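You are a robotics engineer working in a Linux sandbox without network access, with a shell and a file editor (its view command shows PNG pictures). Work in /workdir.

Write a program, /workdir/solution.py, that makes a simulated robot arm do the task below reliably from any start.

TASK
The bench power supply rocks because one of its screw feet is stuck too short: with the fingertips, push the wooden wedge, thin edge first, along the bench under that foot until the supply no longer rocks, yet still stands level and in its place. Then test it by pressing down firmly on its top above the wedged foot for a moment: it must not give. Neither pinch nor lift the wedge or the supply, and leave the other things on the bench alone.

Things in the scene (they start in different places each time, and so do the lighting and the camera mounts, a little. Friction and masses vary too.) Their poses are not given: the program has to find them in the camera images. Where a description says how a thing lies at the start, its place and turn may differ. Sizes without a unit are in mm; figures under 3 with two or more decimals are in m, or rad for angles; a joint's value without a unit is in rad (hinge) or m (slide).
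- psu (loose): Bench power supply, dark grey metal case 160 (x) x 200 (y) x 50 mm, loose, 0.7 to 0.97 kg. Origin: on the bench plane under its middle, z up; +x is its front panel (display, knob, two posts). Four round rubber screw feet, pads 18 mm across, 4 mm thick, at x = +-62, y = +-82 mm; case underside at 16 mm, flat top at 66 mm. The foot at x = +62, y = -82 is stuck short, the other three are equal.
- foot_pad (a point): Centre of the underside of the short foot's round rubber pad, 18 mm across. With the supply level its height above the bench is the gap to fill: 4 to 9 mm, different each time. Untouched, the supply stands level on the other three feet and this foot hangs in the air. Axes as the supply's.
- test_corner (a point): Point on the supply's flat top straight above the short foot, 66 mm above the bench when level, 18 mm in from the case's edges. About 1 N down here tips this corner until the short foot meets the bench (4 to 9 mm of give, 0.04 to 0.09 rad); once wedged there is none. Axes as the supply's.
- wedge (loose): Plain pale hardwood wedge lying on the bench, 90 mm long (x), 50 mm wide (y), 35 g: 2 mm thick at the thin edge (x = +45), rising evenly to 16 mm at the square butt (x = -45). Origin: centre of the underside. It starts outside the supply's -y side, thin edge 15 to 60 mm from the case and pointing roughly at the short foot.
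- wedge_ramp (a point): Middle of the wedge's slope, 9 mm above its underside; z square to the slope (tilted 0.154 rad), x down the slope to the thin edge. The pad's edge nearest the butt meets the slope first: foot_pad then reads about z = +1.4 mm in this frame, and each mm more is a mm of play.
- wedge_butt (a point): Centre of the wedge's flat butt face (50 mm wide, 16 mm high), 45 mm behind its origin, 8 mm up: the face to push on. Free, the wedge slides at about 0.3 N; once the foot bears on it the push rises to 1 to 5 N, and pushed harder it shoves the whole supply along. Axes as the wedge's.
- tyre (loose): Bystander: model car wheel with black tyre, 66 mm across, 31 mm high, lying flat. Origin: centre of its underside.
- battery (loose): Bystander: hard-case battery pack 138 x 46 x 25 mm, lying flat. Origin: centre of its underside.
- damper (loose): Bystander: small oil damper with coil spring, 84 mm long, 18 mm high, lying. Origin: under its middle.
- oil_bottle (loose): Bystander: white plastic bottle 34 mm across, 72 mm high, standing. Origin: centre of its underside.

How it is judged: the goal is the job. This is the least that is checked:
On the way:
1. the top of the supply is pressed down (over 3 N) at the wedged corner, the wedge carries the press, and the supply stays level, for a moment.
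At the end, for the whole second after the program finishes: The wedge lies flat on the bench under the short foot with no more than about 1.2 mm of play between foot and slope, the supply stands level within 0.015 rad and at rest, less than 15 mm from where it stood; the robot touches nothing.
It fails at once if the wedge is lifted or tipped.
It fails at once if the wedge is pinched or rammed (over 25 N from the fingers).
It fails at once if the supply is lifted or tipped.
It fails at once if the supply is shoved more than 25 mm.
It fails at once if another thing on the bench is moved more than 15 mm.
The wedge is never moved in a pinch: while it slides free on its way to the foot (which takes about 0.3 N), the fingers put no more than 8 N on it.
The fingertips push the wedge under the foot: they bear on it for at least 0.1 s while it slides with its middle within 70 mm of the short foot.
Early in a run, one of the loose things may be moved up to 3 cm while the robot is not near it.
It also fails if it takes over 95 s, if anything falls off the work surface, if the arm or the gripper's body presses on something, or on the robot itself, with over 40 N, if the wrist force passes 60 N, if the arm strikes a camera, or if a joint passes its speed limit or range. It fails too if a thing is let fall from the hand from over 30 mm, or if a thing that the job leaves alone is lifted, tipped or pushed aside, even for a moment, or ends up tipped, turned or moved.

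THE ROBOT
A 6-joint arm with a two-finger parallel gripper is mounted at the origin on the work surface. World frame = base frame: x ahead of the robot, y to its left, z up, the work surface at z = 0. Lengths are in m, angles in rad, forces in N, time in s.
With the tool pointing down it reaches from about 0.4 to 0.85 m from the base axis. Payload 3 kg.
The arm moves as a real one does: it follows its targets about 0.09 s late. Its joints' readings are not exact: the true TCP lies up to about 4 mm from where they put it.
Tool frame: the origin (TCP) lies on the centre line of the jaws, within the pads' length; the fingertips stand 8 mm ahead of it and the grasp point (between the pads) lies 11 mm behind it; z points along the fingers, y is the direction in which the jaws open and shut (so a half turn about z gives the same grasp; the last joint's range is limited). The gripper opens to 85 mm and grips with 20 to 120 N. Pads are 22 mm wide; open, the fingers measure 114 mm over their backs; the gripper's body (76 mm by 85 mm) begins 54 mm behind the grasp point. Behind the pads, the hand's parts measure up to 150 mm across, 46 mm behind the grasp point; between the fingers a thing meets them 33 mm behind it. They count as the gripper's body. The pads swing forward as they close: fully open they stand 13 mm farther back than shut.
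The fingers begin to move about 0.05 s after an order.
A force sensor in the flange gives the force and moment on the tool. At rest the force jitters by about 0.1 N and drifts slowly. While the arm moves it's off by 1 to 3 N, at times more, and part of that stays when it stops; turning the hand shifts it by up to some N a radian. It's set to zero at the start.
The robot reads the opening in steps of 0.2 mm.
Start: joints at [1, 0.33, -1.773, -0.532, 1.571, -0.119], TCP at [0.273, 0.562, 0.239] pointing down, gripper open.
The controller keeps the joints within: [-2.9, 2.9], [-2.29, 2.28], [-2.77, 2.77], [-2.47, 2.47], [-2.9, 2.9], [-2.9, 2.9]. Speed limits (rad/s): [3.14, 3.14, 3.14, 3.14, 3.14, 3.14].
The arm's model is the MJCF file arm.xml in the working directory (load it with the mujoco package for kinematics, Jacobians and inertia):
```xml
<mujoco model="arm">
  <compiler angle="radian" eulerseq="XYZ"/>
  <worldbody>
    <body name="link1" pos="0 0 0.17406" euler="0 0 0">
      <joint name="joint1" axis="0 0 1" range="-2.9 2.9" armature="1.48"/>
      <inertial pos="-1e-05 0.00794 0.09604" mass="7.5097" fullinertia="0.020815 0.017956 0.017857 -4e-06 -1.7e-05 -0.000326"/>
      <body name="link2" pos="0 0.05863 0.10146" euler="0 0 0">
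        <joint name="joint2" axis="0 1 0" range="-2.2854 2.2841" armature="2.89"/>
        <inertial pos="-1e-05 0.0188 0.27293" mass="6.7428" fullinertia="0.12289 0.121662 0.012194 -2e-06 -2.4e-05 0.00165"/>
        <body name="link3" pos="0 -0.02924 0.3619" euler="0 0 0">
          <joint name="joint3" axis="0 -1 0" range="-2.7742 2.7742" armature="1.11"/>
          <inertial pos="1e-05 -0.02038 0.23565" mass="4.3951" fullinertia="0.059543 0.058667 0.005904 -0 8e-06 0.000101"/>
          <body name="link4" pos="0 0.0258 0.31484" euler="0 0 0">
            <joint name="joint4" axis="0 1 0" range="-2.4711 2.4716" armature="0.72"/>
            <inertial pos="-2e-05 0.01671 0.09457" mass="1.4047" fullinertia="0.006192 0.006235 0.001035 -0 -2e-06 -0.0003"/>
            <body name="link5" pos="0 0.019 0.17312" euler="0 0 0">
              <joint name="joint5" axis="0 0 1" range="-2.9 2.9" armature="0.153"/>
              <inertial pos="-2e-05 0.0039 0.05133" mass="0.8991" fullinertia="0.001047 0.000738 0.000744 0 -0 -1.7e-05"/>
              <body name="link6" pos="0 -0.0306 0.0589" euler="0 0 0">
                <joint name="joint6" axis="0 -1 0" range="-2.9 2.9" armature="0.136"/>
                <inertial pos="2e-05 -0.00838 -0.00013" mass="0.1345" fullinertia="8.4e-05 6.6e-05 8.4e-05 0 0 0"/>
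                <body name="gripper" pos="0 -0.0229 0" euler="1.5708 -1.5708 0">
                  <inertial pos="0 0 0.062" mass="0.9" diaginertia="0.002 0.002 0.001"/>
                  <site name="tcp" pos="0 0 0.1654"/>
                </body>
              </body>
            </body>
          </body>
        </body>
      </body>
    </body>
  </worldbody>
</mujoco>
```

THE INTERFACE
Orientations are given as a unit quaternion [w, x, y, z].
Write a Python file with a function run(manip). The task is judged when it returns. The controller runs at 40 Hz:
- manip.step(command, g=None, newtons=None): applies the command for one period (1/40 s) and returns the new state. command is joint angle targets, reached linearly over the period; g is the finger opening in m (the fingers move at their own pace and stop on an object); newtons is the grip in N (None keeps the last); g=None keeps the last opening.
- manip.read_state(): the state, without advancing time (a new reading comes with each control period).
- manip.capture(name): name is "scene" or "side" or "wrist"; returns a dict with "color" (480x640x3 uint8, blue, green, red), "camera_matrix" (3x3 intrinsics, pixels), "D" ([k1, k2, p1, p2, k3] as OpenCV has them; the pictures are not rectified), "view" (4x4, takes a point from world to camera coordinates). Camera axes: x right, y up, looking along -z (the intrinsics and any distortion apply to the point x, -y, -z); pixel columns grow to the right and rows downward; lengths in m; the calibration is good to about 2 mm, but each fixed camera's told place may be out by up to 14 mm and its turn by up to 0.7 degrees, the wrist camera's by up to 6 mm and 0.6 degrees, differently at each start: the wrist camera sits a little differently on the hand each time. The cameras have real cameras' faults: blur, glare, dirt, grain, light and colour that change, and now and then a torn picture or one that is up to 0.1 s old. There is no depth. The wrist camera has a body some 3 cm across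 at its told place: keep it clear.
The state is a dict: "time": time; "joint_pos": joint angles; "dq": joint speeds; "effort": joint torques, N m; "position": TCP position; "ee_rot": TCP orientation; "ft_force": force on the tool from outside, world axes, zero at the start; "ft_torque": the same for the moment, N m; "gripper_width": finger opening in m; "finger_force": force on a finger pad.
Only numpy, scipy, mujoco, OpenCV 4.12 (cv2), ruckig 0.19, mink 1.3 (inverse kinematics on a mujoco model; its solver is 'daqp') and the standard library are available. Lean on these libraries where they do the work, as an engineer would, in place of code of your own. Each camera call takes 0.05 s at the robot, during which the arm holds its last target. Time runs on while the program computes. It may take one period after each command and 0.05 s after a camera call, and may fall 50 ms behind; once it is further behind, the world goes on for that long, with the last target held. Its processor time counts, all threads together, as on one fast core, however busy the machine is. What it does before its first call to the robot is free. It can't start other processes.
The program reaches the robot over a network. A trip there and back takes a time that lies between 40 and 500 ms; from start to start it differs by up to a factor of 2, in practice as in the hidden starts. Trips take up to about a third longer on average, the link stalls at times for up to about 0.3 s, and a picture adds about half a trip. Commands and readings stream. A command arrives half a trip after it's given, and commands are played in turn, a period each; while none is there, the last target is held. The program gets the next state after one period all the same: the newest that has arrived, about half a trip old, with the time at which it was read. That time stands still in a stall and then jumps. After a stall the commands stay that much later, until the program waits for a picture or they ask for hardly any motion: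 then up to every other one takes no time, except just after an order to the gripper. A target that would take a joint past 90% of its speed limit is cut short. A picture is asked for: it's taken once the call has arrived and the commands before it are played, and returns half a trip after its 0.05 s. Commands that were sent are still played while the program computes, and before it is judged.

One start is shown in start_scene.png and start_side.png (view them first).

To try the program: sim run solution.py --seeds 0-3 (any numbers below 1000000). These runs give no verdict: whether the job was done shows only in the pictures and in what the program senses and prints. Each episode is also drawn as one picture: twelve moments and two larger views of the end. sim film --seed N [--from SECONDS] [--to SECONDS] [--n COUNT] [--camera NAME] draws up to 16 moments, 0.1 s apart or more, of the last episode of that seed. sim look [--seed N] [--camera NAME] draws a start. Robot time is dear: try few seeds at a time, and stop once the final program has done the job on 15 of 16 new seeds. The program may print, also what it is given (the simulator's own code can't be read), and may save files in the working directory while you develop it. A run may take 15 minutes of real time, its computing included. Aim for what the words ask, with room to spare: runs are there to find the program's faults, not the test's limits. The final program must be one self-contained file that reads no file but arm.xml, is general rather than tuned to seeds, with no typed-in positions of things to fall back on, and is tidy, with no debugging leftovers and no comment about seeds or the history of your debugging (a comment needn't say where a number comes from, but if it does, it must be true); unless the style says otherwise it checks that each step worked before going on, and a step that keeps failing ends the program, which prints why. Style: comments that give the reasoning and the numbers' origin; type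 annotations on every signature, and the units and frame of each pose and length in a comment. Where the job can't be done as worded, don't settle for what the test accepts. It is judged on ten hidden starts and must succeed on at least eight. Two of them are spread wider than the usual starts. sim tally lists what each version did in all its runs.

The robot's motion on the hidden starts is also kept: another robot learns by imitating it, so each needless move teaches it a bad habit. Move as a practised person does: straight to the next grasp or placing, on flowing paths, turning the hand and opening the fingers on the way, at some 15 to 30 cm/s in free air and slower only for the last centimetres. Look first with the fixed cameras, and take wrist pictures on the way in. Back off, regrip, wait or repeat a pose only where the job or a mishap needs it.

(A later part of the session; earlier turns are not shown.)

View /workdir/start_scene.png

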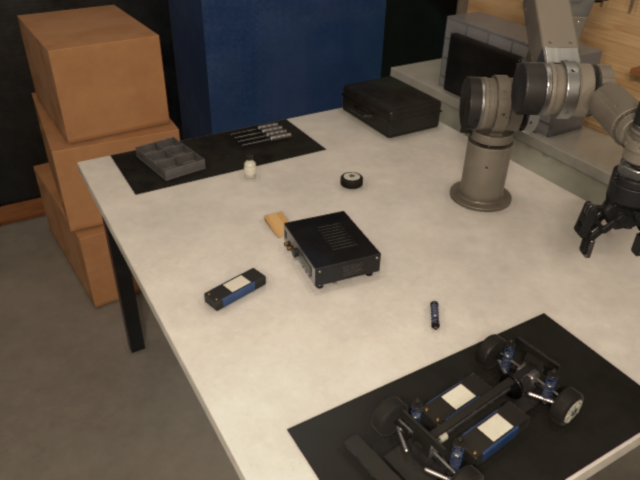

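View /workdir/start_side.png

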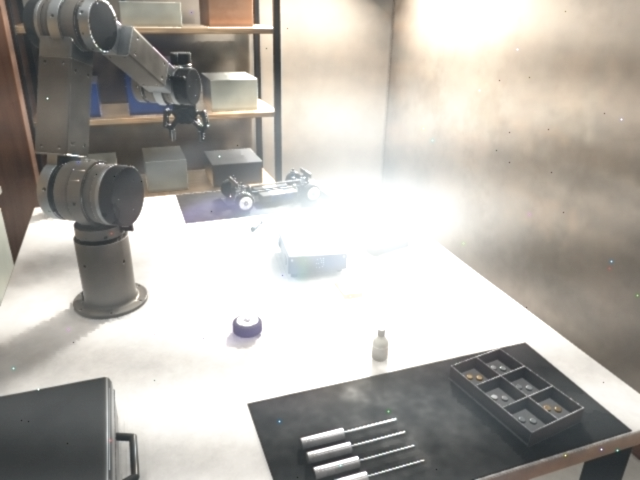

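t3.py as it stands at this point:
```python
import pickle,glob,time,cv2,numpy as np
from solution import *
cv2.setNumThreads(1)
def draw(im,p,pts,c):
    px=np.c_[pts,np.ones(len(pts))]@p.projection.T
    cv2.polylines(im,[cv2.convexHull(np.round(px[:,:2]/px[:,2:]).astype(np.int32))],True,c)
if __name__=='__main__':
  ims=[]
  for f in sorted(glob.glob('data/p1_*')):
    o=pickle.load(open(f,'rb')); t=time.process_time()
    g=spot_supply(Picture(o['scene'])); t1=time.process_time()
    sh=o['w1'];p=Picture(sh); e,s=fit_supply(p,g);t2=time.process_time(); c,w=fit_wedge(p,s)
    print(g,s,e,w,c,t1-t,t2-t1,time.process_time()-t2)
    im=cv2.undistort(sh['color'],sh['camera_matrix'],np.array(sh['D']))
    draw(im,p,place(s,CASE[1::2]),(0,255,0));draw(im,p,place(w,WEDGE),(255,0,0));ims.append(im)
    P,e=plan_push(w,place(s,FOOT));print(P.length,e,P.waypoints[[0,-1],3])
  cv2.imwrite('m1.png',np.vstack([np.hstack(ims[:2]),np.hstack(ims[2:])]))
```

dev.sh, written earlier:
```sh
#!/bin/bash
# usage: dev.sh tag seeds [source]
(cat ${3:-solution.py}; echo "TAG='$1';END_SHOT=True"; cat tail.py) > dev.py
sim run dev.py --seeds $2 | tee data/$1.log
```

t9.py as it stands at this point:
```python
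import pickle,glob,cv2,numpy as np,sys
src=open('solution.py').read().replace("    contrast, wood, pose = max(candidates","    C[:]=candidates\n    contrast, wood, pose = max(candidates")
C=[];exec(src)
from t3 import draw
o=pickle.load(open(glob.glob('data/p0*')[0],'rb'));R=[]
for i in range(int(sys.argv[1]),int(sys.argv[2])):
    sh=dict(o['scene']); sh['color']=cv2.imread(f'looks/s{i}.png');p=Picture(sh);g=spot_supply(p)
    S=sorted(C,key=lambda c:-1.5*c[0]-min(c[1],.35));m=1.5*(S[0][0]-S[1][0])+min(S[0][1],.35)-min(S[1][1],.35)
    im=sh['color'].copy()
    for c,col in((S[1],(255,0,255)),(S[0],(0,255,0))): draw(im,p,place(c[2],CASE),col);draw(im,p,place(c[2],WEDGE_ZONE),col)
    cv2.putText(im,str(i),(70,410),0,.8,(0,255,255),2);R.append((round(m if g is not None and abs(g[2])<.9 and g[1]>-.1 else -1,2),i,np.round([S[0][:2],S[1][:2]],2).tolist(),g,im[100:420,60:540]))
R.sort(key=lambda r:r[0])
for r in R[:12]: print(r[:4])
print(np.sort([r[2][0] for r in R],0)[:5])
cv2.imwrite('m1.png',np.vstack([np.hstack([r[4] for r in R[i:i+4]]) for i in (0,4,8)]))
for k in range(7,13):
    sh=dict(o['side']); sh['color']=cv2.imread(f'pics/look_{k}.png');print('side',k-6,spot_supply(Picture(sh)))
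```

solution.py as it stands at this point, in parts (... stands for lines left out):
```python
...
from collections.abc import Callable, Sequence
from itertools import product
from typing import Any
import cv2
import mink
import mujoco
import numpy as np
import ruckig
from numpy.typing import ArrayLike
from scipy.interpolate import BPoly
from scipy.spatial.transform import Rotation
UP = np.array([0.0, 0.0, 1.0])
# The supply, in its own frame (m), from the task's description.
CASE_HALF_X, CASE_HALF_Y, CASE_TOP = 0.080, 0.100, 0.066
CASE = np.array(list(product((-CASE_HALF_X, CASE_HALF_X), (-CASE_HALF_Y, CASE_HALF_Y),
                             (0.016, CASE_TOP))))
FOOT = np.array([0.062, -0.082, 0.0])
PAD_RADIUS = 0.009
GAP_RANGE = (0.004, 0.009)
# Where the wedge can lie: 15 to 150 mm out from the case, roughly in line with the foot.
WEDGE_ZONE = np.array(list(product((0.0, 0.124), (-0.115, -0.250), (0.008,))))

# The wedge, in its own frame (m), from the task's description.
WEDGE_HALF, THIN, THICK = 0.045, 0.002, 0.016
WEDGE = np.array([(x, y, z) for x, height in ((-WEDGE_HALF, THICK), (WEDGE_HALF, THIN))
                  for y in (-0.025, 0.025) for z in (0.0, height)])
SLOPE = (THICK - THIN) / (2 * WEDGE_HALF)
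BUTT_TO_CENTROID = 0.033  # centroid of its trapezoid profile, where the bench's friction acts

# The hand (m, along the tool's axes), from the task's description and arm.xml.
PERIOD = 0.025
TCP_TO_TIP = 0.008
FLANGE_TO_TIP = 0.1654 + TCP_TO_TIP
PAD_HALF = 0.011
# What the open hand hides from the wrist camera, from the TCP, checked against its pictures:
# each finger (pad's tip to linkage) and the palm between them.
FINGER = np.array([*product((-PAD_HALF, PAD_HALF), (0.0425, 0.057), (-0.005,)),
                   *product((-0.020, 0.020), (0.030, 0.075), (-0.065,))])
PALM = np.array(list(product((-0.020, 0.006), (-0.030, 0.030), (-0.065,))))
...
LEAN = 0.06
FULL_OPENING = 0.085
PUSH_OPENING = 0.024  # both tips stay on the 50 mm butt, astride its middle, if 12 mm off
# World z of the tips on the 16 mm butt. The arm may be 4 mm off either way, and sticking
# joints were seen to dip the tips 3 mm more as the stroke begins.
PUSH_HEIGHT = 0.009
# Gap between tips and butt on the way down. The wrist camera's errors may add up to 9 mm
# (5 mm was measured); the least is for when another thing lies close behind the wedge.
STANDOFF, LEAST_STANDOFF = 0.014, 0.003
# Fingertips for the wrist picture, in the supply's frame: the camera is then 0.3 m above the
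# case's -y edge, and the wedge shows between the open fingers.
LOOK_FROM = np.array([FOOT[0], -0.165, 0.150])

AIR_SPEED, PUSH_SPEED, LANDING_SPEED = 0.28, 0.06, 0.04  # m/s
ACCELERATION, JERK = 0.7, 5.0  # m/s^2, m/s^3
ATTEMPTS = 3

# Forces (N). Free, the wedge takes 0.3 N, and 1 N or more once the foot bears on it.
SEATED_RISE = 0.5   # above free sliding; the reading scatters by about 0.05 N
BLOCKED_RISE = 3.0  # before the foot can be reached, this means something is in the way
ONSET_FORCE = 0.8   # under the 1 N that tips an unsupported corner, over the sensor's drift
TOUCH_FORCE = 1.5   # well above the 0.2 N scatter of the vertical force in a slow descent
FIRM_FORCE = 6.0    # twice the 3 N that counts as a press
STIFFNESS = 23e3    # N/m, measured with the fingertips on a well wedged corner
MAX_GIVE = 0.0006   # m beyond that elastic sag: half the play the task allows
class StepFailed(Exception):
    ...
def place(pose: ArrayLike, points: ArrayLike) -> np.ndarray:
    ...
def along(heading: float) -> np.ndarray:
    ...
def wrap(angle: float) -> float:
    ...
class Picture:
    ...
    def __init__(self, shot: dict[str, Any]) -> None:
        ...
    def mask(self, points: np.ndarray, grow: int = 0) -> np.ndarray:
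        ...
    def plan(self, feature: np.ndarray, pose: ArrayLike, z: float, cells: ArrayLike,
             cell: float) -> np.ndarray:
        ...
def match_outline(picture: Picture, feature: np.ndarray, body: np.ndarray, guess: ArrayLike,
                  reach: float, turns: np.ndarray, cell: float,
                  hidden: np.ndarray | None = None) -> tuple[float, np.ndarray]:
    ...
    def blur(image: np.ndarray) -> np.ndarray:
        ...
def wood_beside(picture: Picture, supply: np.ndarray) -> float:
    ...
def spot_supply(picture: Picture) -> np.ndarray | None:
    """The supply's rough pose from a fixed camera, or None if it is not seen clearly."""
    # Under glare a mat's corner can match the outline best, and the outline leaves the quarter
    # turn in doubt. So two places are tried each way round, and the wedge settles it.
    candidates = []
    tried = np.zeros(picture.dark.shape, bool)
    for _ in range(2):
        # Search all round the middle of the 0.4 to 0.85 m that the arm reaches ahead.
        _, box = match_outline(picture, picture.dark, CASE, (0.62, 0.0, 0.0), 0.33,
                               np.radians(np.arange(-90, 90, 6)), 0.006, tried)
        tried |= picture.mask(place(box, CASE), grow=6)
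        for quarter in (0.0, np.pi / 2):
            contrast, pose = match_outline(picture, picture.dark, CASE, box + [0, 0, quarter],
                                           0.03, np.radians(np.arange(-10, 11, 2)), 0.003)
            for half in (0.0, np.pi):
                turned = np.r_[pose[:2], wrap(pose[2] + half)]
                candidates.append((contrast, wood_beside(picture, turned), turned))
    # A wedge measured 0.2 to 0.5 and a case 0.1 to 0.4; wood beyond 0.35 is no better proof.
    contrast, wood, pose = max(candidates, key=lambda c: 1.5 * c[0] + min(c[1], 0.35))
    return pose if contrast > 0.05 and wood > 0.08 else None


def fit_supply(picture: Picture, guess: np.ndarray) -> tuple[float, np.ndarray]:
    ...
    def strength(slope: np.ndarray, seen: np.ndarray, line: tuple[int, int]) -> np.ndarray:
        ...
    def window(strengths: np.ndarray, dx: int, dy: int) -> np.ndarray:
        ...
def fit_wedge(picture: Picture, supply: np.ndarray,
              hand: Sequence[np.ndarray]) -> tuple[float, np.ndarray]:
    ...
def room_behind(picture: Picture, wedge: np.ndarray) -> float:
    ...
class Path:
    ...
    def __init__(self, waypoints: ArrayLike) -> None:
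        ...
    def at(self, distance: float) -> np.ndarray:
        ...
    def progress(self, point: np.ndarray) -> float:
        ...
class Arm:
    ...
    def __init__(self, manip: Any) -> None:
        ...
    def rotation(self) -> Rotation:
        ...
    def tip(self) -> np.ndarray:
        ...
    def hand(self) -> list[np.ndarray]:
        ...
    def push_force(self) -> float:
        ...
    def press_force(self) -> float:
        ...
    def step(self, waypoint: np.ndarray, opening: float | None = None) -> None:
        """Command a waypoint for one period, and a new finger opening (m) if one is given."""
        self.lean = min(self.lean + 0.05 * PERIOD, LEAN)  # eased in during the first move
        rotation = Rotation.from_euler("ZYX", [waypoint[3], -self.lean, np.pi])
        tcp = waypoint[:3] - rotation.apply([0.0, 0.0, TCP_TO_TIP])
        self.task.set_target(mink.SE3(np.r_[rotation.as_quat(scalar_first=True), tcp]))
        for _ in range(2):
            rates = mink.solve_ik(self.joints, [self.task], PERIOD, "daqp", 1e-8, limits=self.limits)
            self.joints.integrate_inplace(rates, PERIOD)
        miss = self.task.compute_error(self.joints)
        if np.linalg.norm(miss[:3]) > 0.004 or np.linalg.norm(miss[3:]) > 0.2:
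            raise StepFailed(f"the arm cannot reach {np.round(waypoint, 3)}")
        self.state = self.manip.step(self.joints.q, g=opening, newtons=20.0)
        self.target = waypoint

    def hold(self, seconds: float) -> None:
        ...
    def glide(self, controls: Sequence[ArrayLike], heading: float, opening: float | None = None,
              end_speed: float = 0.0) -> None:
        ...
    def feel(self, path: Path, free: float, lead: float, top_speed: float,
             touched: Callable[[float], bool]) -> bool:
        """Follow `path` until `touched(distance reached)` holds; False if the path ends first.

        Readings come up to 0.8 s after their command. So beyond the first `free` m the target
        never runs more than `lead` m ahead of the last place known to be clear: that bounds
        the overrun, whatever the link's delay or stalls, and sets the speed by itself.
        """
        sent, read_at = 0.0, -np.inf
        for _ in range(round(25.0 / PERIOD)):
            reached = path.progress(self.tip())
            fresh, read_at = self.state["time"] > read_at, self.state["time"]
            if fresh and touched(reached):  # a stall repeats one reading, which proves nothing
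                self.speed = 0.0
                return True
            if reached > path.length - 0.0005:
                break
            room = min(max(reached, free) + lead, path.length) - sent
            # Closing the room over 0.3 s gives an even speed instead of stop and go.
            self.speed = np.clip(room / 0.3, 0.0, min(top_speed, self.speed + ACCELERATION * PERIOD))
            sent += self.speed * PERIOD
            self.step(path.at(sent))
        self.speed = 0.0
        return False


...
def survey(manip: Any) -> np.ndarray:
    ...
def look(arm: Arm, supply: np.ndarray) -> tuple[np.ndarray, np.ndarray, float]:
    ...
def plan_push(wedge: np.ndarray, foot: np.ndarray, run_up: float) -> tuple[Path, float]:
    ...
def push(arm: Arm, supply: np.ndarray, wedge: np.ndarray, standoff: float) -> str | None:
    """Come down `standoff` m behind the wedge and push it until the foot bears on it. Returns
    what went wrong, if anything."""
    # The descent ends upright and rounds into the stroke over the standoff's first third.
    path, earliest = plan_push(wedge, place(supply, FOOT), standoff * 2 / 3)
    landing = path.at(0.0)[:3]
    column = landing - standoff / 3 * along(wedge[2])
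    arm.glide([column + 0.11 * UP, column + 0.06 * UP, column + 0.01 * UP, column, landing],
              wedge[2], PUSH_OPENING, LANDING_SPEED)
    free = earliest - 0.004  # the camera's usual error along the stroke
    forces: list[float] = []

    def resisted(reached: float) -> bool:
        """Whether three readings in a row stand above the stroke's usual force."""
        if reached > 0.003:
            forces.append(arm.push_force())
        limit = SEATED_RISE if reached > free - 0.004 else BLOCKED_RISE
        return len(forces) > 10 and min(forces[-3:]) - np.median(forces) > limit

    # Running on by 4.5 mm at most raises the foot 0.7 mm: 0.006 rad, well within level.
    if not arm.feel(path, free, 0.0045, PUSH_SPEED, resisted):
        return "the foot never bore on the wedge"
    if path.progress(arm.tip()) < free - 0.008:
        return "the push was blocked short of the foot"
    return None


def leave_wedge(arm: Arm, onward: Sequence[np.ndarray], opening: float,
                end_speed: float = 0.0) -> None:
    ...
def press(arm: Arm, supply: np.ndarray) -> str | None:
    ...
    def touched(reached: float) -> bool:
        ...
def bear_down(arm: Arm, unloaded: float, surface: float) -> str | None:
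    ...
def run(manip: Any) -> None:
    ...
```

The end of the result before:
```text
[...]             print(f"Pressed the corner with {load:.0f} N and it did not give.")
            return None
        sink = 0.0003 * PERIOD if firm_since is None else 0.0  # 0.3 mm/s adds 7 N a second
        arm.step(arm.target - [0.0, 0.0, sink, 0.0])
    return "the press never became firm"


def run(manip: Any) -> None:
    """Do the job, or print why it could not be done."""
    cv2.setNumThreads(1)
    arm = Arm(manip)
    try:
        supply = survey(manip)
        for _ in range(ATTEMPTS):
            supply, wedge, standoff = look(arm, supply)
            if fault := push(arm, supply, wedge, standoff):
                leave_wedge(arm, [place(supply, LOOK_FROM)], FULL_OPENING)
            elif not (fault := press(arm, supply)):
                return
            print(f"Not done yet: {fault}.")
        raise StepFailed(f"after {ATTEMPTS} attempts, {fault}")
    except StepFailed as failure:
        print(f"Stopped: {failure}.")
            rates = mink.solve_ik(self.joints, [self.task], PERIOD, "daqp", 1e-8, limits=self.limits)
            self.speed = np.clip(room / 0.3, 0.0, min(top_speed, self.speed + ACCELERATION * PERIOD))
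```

```bash
cd /workdir; python - <<'E'
s=open('solution.py').read()
def rep(a,b):
    global s
    assert s.count(a)==1,a
    s=s.replace(a,b)
rep("arm.xml.\nPERIOD = 0.025\n","arm.xml.\n")
rep("AIR_SPEED, PUSH_SPEED, LANDING_SPEED =","PERIOD = 0.025  # s, the controller's\nAIR_SPEED, PUSH_SPEED, LANDING_SPEED =")
rep("""the camera is then 0.3 m above the
# case's -y edge, and the wedge shows between the open fingers.""","""the camera is then 0.3 m up, over
# the case's -y edge, and the wedge shows between the open fingers.""")
rep("A wedge measured 0.2 to 0.5 and a case 0.1 to 0.4; wood beyond 0.35 is no better proof.","Wedges measured 0.1 to 0.5 and cases 0.1 to 0.4; wood beyond 0.35 is no better proof.")
rep('''            rates = mink.solve_ik(self.joints, [self.task], PERIOD, "daqp", 1e-8, limits=self.limits)''','''            rates = mink.solve_ik(self.joints, [self.task], PERIOD, "daqp", damping=1e-8,
                                  limits=self.limits)''')
rep('''            self.speed = np.clip(room / 0.3, 0.0, min(top_speed, self.speed + ACCELERATION * PERIOD))''','''            self.speed = min(max(room, 0.0) / 0.3, top_speed, self.speed + ACCELERATION * PERIOD)''')
rep("wedge can lie: 15 to 150 mm","wedge starts: 15 to 150 mm")
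rep("free = earliest - 0.004  # the camera's usual error along the stroke","free = earliest - 0.004  # m: the camera's usual error along the stroke")
open('solution.py','w').write(s)
open('inject.py','w').write(s+'''
_push=push; _cnt=[0]
def push(arm,supply,wedge,standoff):
    _cnt[0]+=1
    if _cnt[0]>1: return _push(arm,supply,wedge,standoff)
    sg=1 if supply[2]>0 else -1
    false=place(wedge,[.12,sg*.045,0]); f=Arm.feel
    Arm.feel=lambda s,p,fr,l,t,tc: f(s,Path(p.waypoints[:170]),1,l,t,lambda r:False)
    r=_push(arm,np.r_[supply[:2]+(false-place(supply,FOOT))[:2],supply[2]],wedge,standoff); Arm.feel=f; print('  skewed to',arm.target[3]); return r
''')
E
./dev.sh f 59,124 inject.py | grep -v drawn; python an.py f
```

View /workdir/m1.png

```text
seed 59: ran (24.89 s, 0.39 s of it while the program computed)
  peaks (forces smoothed over 0.04 s; joint_speed as a share of its limit): {'wrist_N': 13.58, 'joint_speed': 0.23}
  printed:
      fit_supply 0.99 [ 0.65   -0.001  -0.4363]
      fit_wedge 0.13 [ 0.6115 -0.2109  1.0123]
      room 0.06
      plan_push 0.14413950955566296 0.09893756818383925
      skewed to 0.831943512162478
    Not done yet: the foot never bore on the wedge.
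      fit_supply 0.98 [ 0.65   -0.001  -0.4363]
      fit_wedge 0.13 [ 0.6282 -0.1934  0.8203]
      room 0.06
      plan_push 0.11700752954453662 0.07180341706606012
    Pressed the corner with 12 N and it did not give.
      fit_supply 0.99 [ 0.6504 -0.0001 -0.4363]
      fit_wedge 0.08 [ 0.6569 -0.1308  1.1519]
      END supply corner moved mm [0.4226 0.9063] foot aside -1.4 mm, implied gap 5.2 mm
    data/f_15626677.pkl
seed 124: ran (26.54 s, 0.42 s of it while the program computed)
  peaks (forces smoothed over 0.04 s; joint_speed as a share of its limit): {'wrist_N': 11.11, 'joint_speed': 0.39}
  printed:
      fit_supply 0.94 [0.4878 0.1792 0.5934]
      fit_wedge 0.12 [0.6554 0.0567 2.1468]
      room 0.06
      plan_push 0.14413950955566243 0.09893756818383884
      skewed to 2.3274657447468
    Not done yet: the foot never bore on the wedge.
      fit_supply 0.88 [0.4878 0.1792 0.5934]
      fit_wedge 0.11 [0.6405 0.0725 2.33  ]
      room 0.06
      plan_push 0.10552558720017947 0.06032462385649134
    Pressed the corner with 9 N and it did not give.
      fit_supply 0.89 [0.4867 0.1808 0.5934]
      fit_wedge 0.07 [0.5969 0.1342 2.2078]
      END supply corner moved mm [-1.1184  1.6581] foot aside 2.4 mm, implied gap 7.5 mm
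    data/f_15630458.pkl
2 run
```

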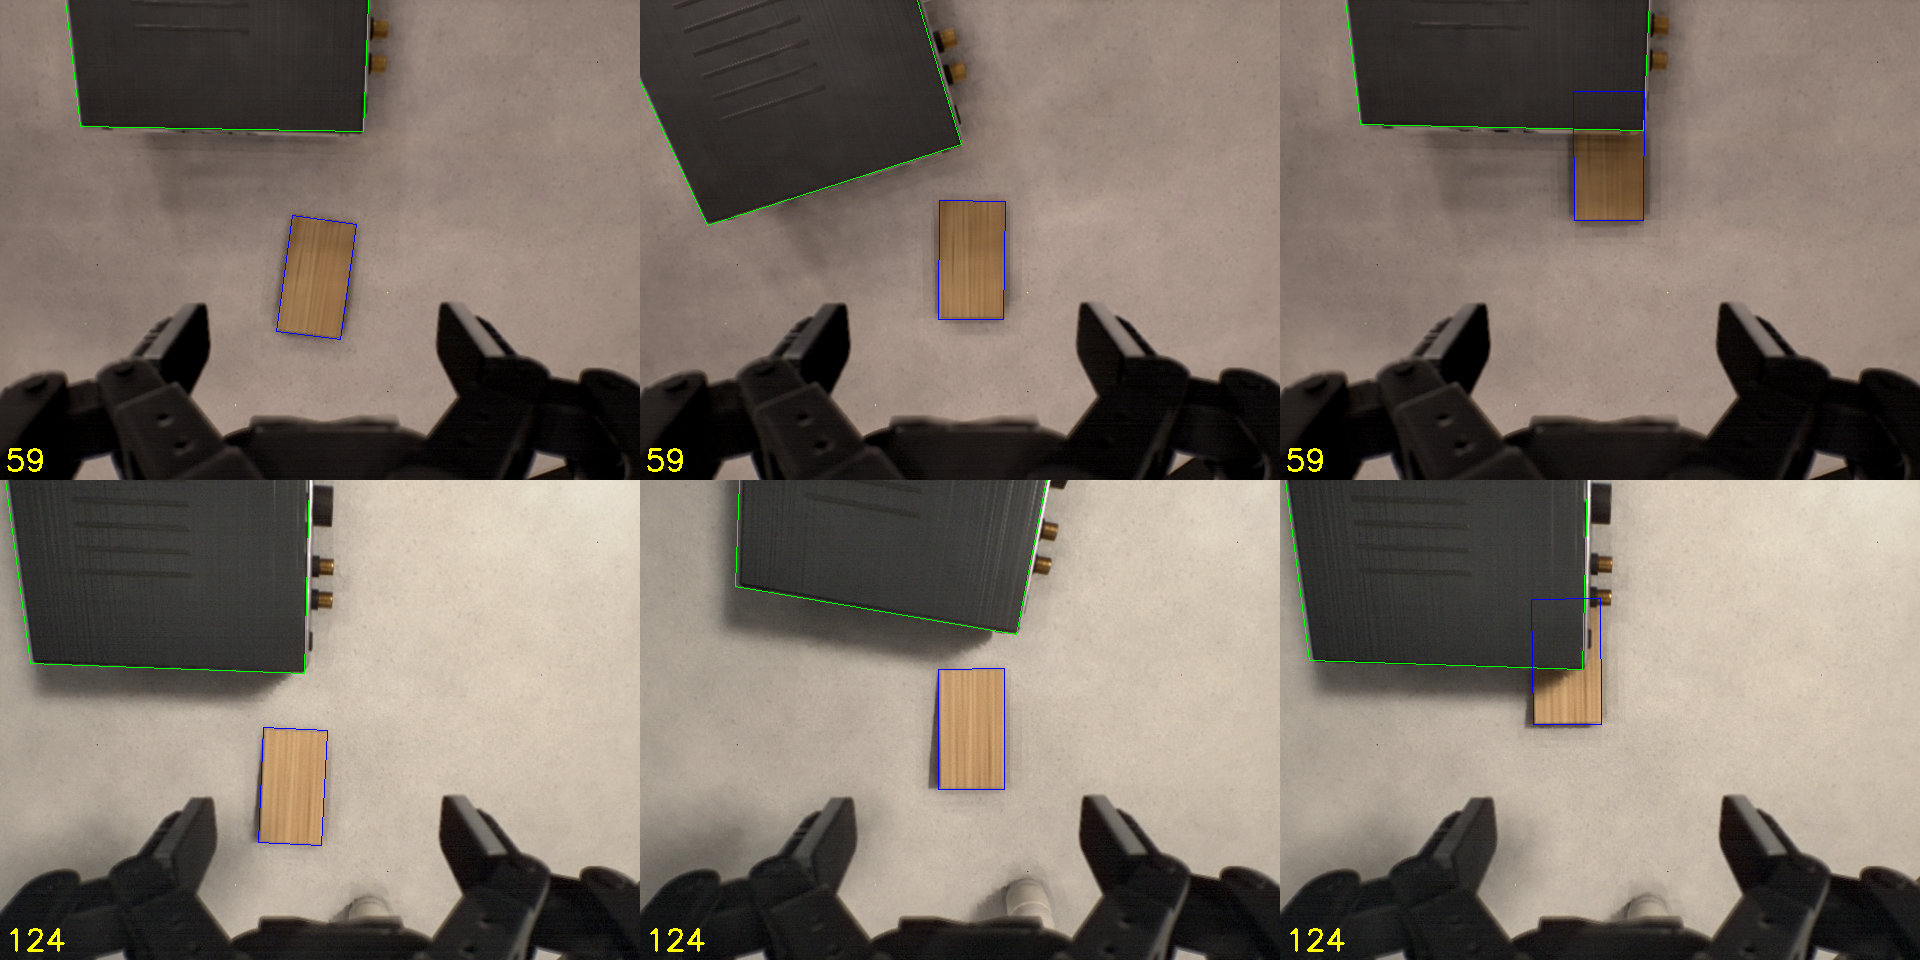

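```bash
cd /workdir; sim run solution.py --seeds 5000-5015 | tee data/final.log | grep -v drawn; python - <<'E'
import cv2,re,numpy as np
F=re.findall(r'seed (\d+) drawn, picture: (\S+)',open('data/final.log').read());ims=[]
for s,f in F:
    im=cv2.imread(f)[675:];side=im[:,600:];
    x=np.hstack([cv2.resize(im[:,:600],(360,270),interpolation=cv2.INTER_AREA),im[130:400,760:1060]]);cv2.putText(x,s,(5,260),0,.8,(0,255,255),2);ims.append(x)
while len(ims)%3: ims.append(ims[0]*0)
cv2.imwrite('m1.png',np.vstack([np.hstack(ims[i:i+3]) for i in range(0,len(ims),3)]))
E
```

View /workdir/m1.png

```text
seed 5000: ran (17.72 s, 0.17 s of it while the program computed)
  peaks (forces smoothed over 0.04 s; joint_speed as a share of its limit): {'wrist_N': 13.75, 'joint_speed': 0.41}
  printed:
    Pressed the corner with 12 N and it did not give.
seed 5001: ran (22.87 s, 0.13 s of it while the program computed)
  peaks (forces smoothed over 0.04 s; joint_speed as a share of its limit): {'wrist_N': 12.46, 'joint_speed': 0.28}
  printed:
    Pressed the corner with 10 N and it did not give.
seed 5002: ran (17.65 s, 0.16 s of it while the program computed)
  peaks (forces smoothed over 0.04 s; joint_speed as a share of its limit): {'wrist_N': 10.92, 'joint_speed': 0.28}
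  printed:
    Pressed the corner with 10 N and it did not give.
seed 5003: ran (20.14 s, 0.22 s of it while the program computed)
  peaks (forces smoothed over 0.04 s; joint_speed as a share of its limit): {'wrist_N': 13.42, 'joint_speed': 0.35}
  printed:
    Pressed the corner with 12 N and it did not give.
seed 5004: ran (16.5 s, 0.22 s of it while the program computed)
  peaks (forces smoothed over 0.04 s; joint_speed as a share of its limit): {'wrist_N': 11.12, 'joint_speed': 0.35}
  printed:
    Pressed the corner with 9 N and it did not give.
seed 5005: ran (21.78 s, 0.17 s of it while the program computed)
  peaks (forces smoothed over 0.04 s; joint_speed as a share of its limit): {'wrist_N': 15.84, 'joint_speed': 0.28}
  printed:
    Pressed the corner with 13 N and it did not give.
seed 5006: ran (23.17 s, 0.17 s of it while the program computed)
  peaks (forces smoothed over 0.04 s; joint_speed as a share of its limit): {'wrist_N': 13.84, 'joint_speed': 0.21}
  printed:
    Pressed the corner with 12 N and it did not give.
seed 5007: ran (16.71 s, 0.17 s of it while the program computed)
  peaks (forces smoothed over 0.04 s; joint_speed as a share of its limit): {'wrist_N': 14.11, 'joint_speed': 0.32}
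  printed:
    Pressed the corner with 12 N and it did not give.
seed 5008: ran (15.79 s, 0.22 s of it while the program computed)
  peaks (forces smoothed over 0.04 s; joint_speed as a share of its limit): {'wrist_N': 11.71, 'joint_speed': 0.27}
  printed:
    Pressed the corner with 11 N and it did not give.
seed 5009: ran (18.41 s, 0.14 s of it while the program computed)
  peaks (forces smoothed over 0.04 s; joint_speed as a share of its limit): {'wrist_N': 9.91, 'joint_speed': 0.26}
  printed:
    Pressed the corner with 9 N and it did not give.
seed 5010: ran (24.74 s, 0.12 s of it while the program computed)
  peaks (forces smoothed over 0.04 s; joint_speed as a share of its limit): {'wrist_N': 15.46, 'joint_speed': 0.28}
  printed:
    Pressed the corner with 13 N and it did not give.
seed 5011: ran (6.57 s, 0.53 s of it while the program computed)
  peaks (forces smoothed over 0.04 s; joint_speed as a share of its limit): {'wrist_N': 1.14, 'joint_speed': 0.9}
  printed:
    Stopped: the wrist camera does not see the wedge.
seed 5012: ran (18.42 s, 0.15 s of it while the program computed)
  peaks (forces smoothed over 0.04 s; joint_speed as a share of its limit): {'wrist_N': 13.25, 'joint_speed': 0.29}
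  printed:
    Pressed the corner with 11 N and it did not give.
seed 5013: ran (19.2 s, 0.17 s of it while the program computed)
  peaks (forces smoothed over 0.04 s; joint_speed as a share of its limit): {'wrist_N': 10.55, 'joint_speed': 0.23}
  printed:
    Pressed the corner with 9 N and it did not give.
seed 5014: ran (21.24 s, 0.18 s of it while the program computed)
  peaks (forces smoothed over 0.04 s; joint_speed as a share of its limit): {'wrist_N': 13.86, 'joint_speed': 0.34}
  printed:
    Pressed the corner with 12 N and it did not give.
seed 5015: ran (20.14 s, 0.14 s of it while the program computed)
  peaks (forces smoothed over 0.04 s; joint_speed as a share of its limit): {'wrist_N': 11.76, 'joint_speed': 0.32}
  printed:
    Pressed the corner with 11 N and it did not give.
16 run
```

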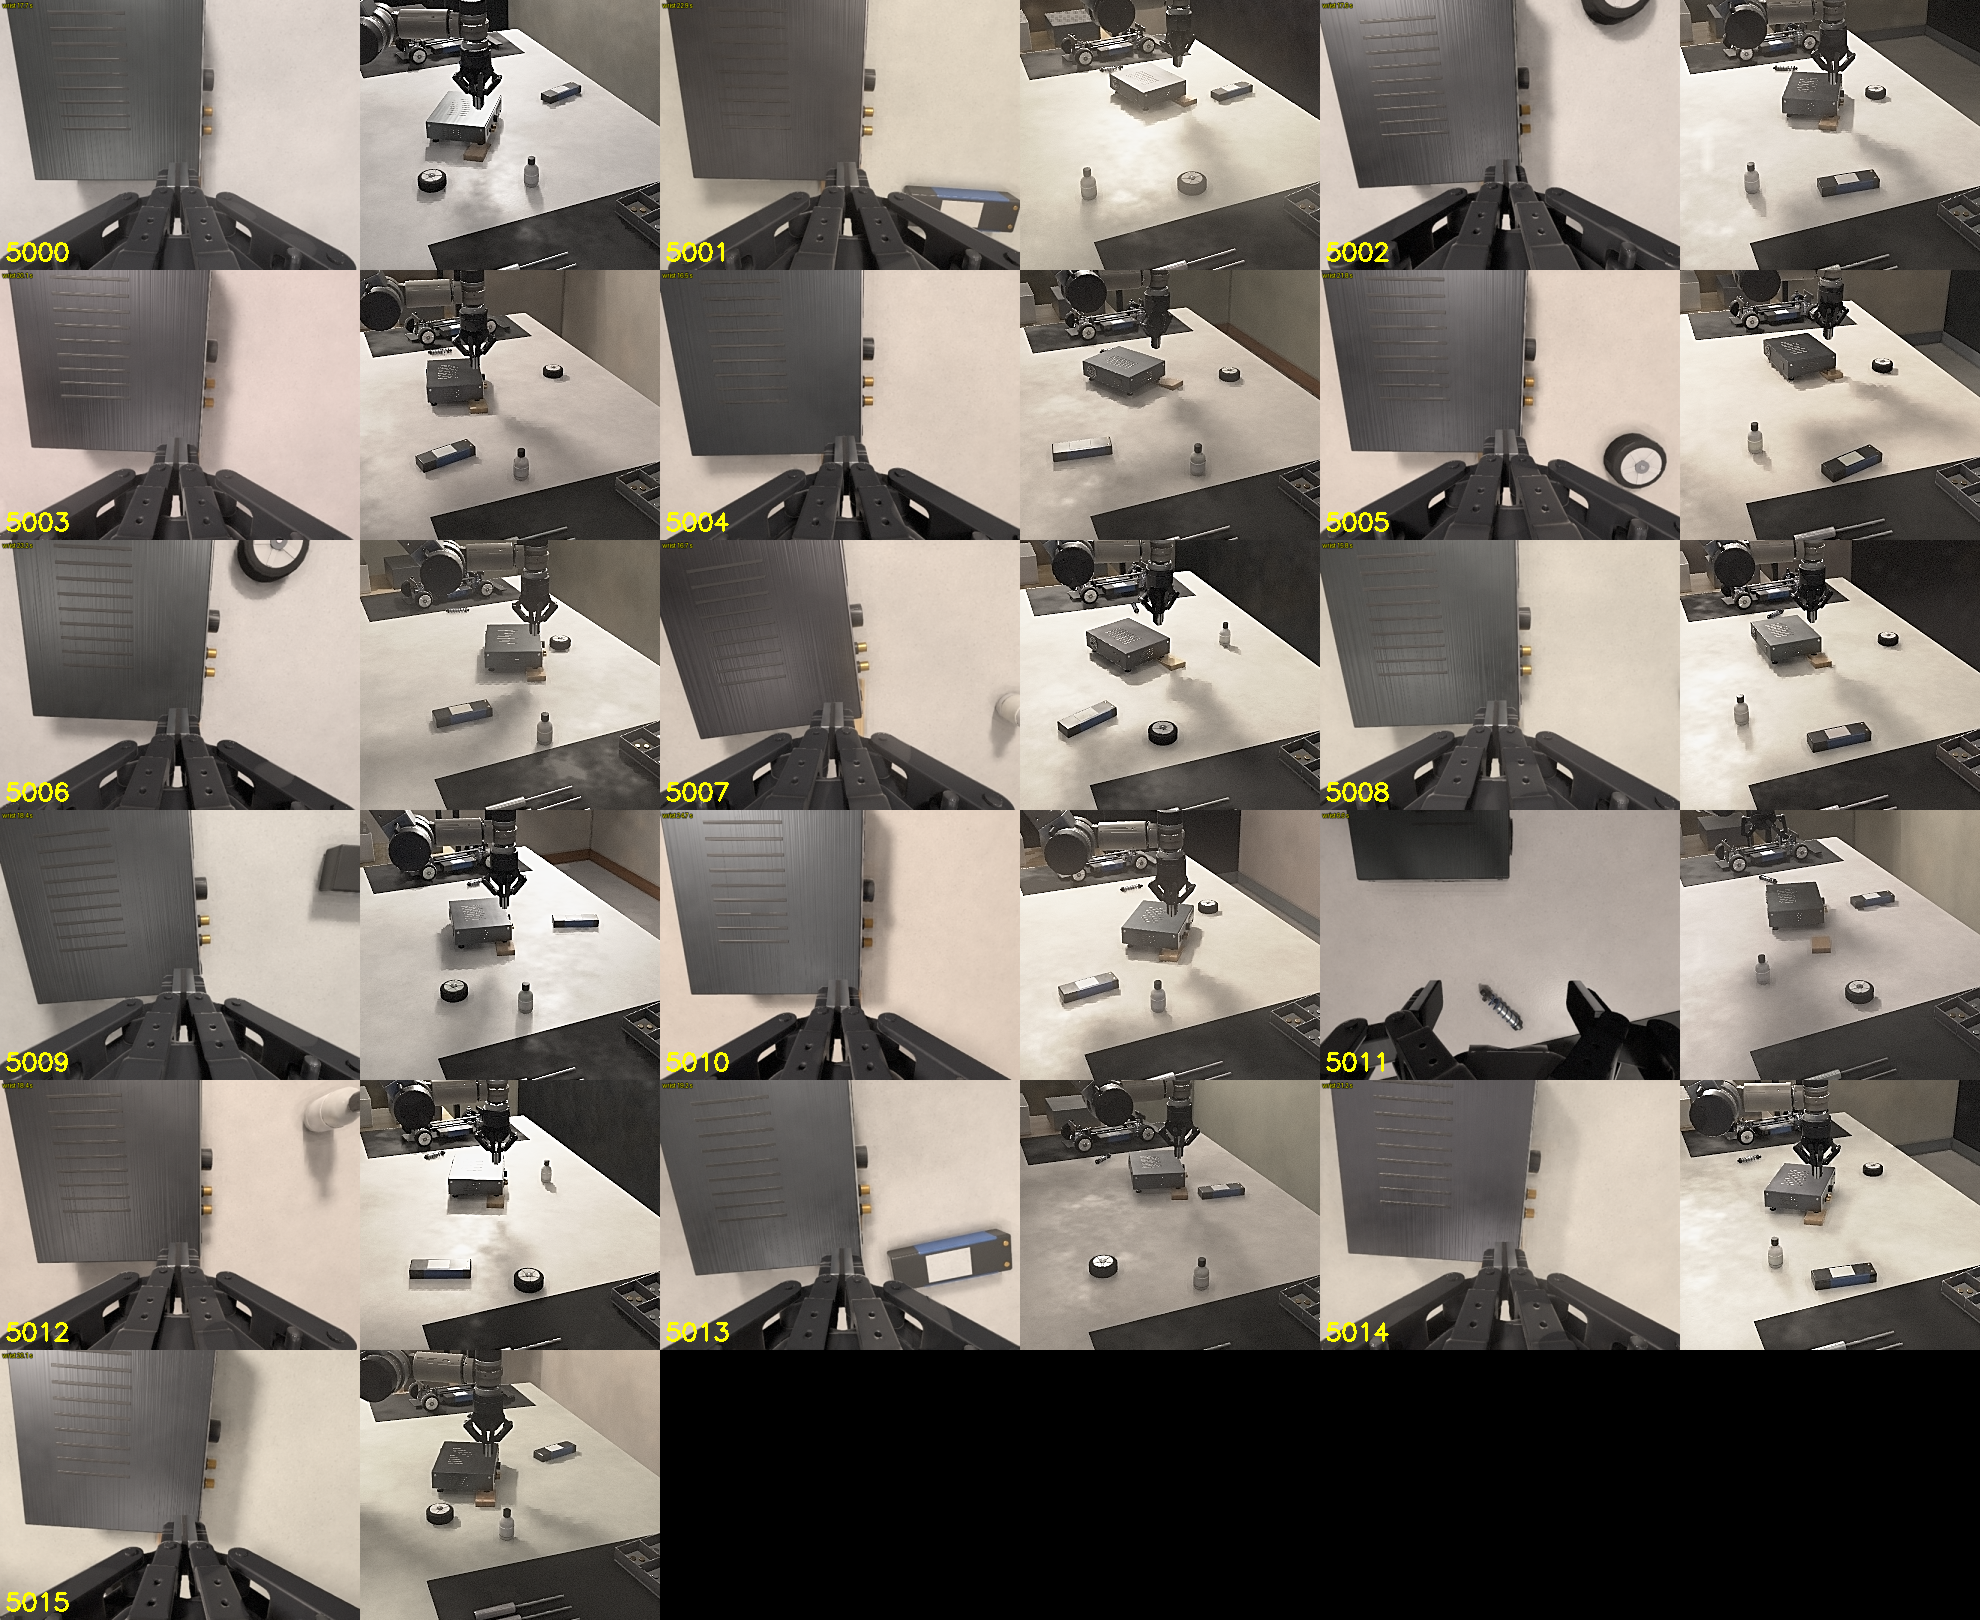

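```bash
cd /workdir; f=$(sim look --seed 5011 | awk '{print $2}'); mv $f looks/s5011.png; python - <<'E'
import pickle,glob,cv2,numpy as np
src=open('solution.py').read().replace("    contrast, wood, pose = max(candidates","    C[:]=candidates\n    contrast, wood, pose = max(candidates")
C=[];exec(src)
from t3 import draw
o=pickle.load(open(glob.glob('data/p0*')[0],'rb'))
sh=dict(o['scene']); sh['color']=cv2.imread('looks/s5011.png');p=Picture(sh);print(spot_supply(p))
im=sh['color'].copy()
for c in C: print(np.round(c[:2],2),c[2].round(2))
for c in sorted(C,key=lambda c:-1.5*c[0]-min(c[1],.35))[:2]: draw(im,p,place(c[2],WEDGE_ZONE),(0,255,0))
cv2.imwrite('m1.png',cv2.resize(np.hstack([im,cv2.cvtColor(np.clip(p.wood*300+60,0,255).astype(np.uint8),8)]),None,fx=1.5,fy=1.5))
E
sim tally | tail -20
```

View /workdir/m1.png

```text
[0.566      0.144      2.86233997]
[0.19 0.33] [0.58 0.13 1.33]
[0.19 0.08] [ 0.58  0.13 -1.82]
[0.21 0.72] [0.57 0.14 2.86]
[0.21 0.35] [ 0.57  0.14 -0.28]
[0.12 0.02] [ 0.47 -0.27  1.5 ]
[0.12 0.02] [ 0.47 -0.27 -1.64]
[0.1  0.06] [ 0.45 -0.25 -3.14]
[0.1  0.04] [ 0.45 -0.25  0.  ]
version 1, probe0.py: 1 runs, on seeds 1; peak wrist force 0 N, highest fall 0 mm, largest shift of a thing to be left alone 0 mm
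version 2, probe1.py: 4 runs, on seeds 1,21,29,32; peak wrist force 2 N, highest fall 0 mm, largest shift of a thing to be left alone 0 mm
version 3, dev.py: 2 runs, on seeds 2-3; peak wrist force 10 N, highest fall 0 mm, largest shift of a thing to be left alone 1 mm
version 4, probe2.py: 1 runs, on seeds 1; peak wrist force 0 N, highest fall 0 mm, largest shift of a thing to be left alone 0 mm
version 5, dev.py: 6 runs, on seeds 14-15,21,29,32,44; peak wrist force 16 N, highest fall 0 mm, largest shift of a thing to be left alone 2 mm
version 6, dev.py: 3 runs, on seeds 14-15,32; peak wrist force 2 N, highest fall 0 mm, largest shift of a thing to be left alone 0 mm
version 7, dev.py: 3 runs, on seeds 14-15,32; peak wrist force 14 N, highest fall 0 mm, largest shift of a thing to be left alone 2 mm
version 8, dev.py: 8 runs, on seeds 81,110,124,130,138,148,189,203; peak wrist force 70 N, highest fall 0 mm, largest shift of a thing to be left alone 5 mm
version 9, dev.py: 4 runs, on seeds 59,75,110,202; peak wrist force 15 N, highest fall 0 mm, largest shift of a thing to be left alone 3 mm
version 10, dev.py: 2 runs, on seeds 59,124; peak wrist force 14 N, highest fall 0 mm, largest shift of a thing to be left alone 1 mm
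version 11, solution.py as it stands: 16 runs, on seeds 5000-5015; peak wrist force 16 N, highest fall 0 mm, largest shift of a thing to be left alone 2 mm
```

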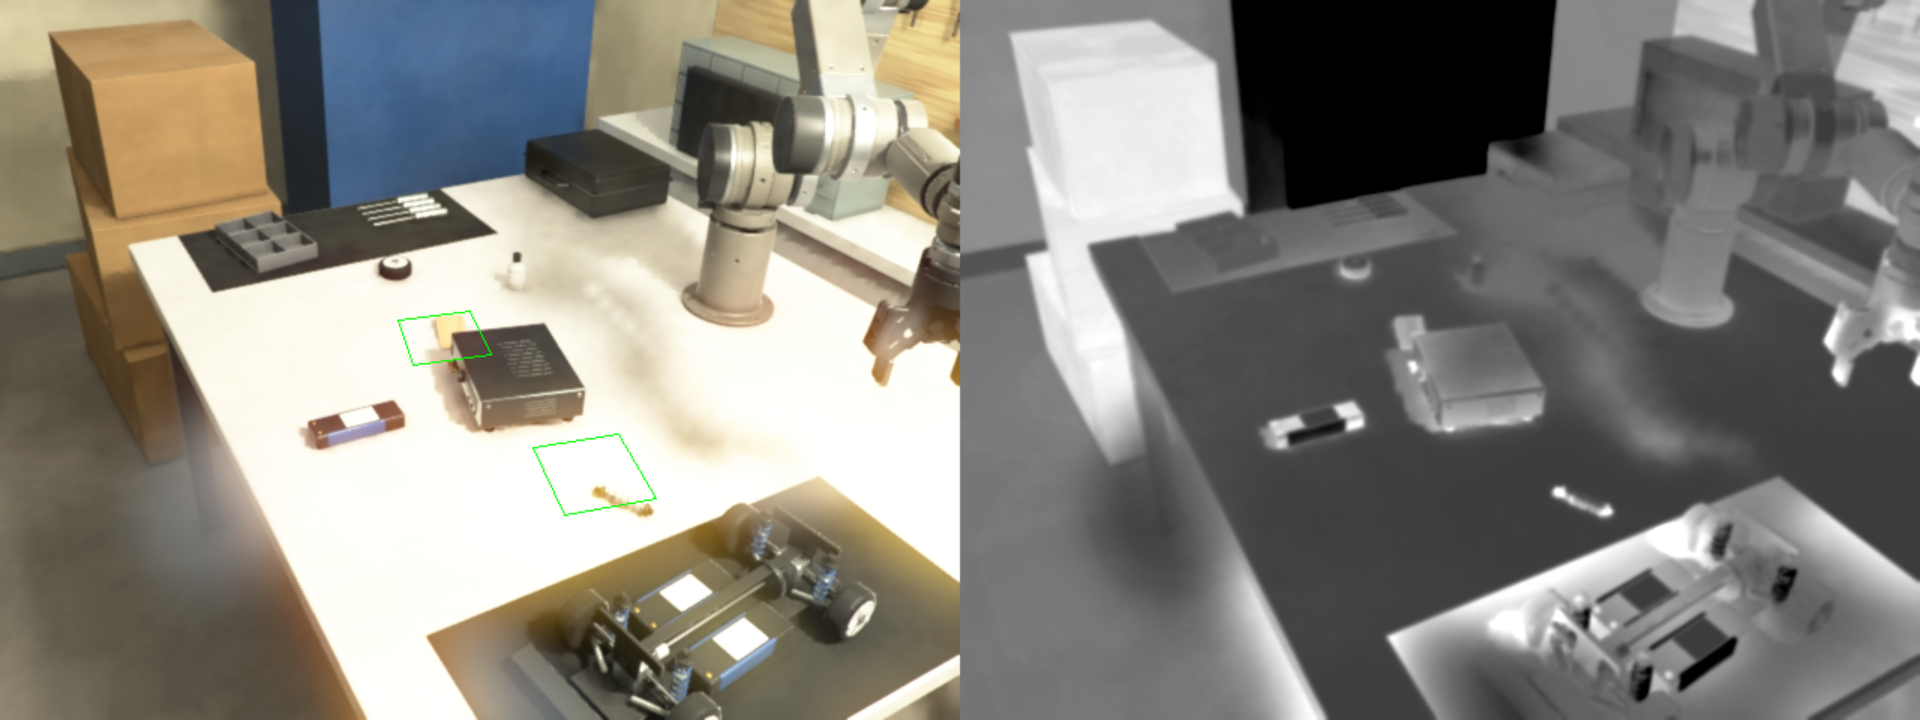

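```bash
cd /workdir; mkdir -p dev; mv an.py dev.py dev.sh inject.py mot.py p1.py plot.py probe?.py t*.py vis.py m1.png m2.png data looks dev/; rm -rf __pycache__; ls; sim tally | tail -1
```

```text
arm.xml
dev
pics
solution.py
start_scene.png
start_side.png
version 11, solution.py as it stands: 16 runs, on seeds 5000-5015; peak wrist force 16 N, highest fall 0 mm, largest shift of a thing to be left alone 2 mm
```

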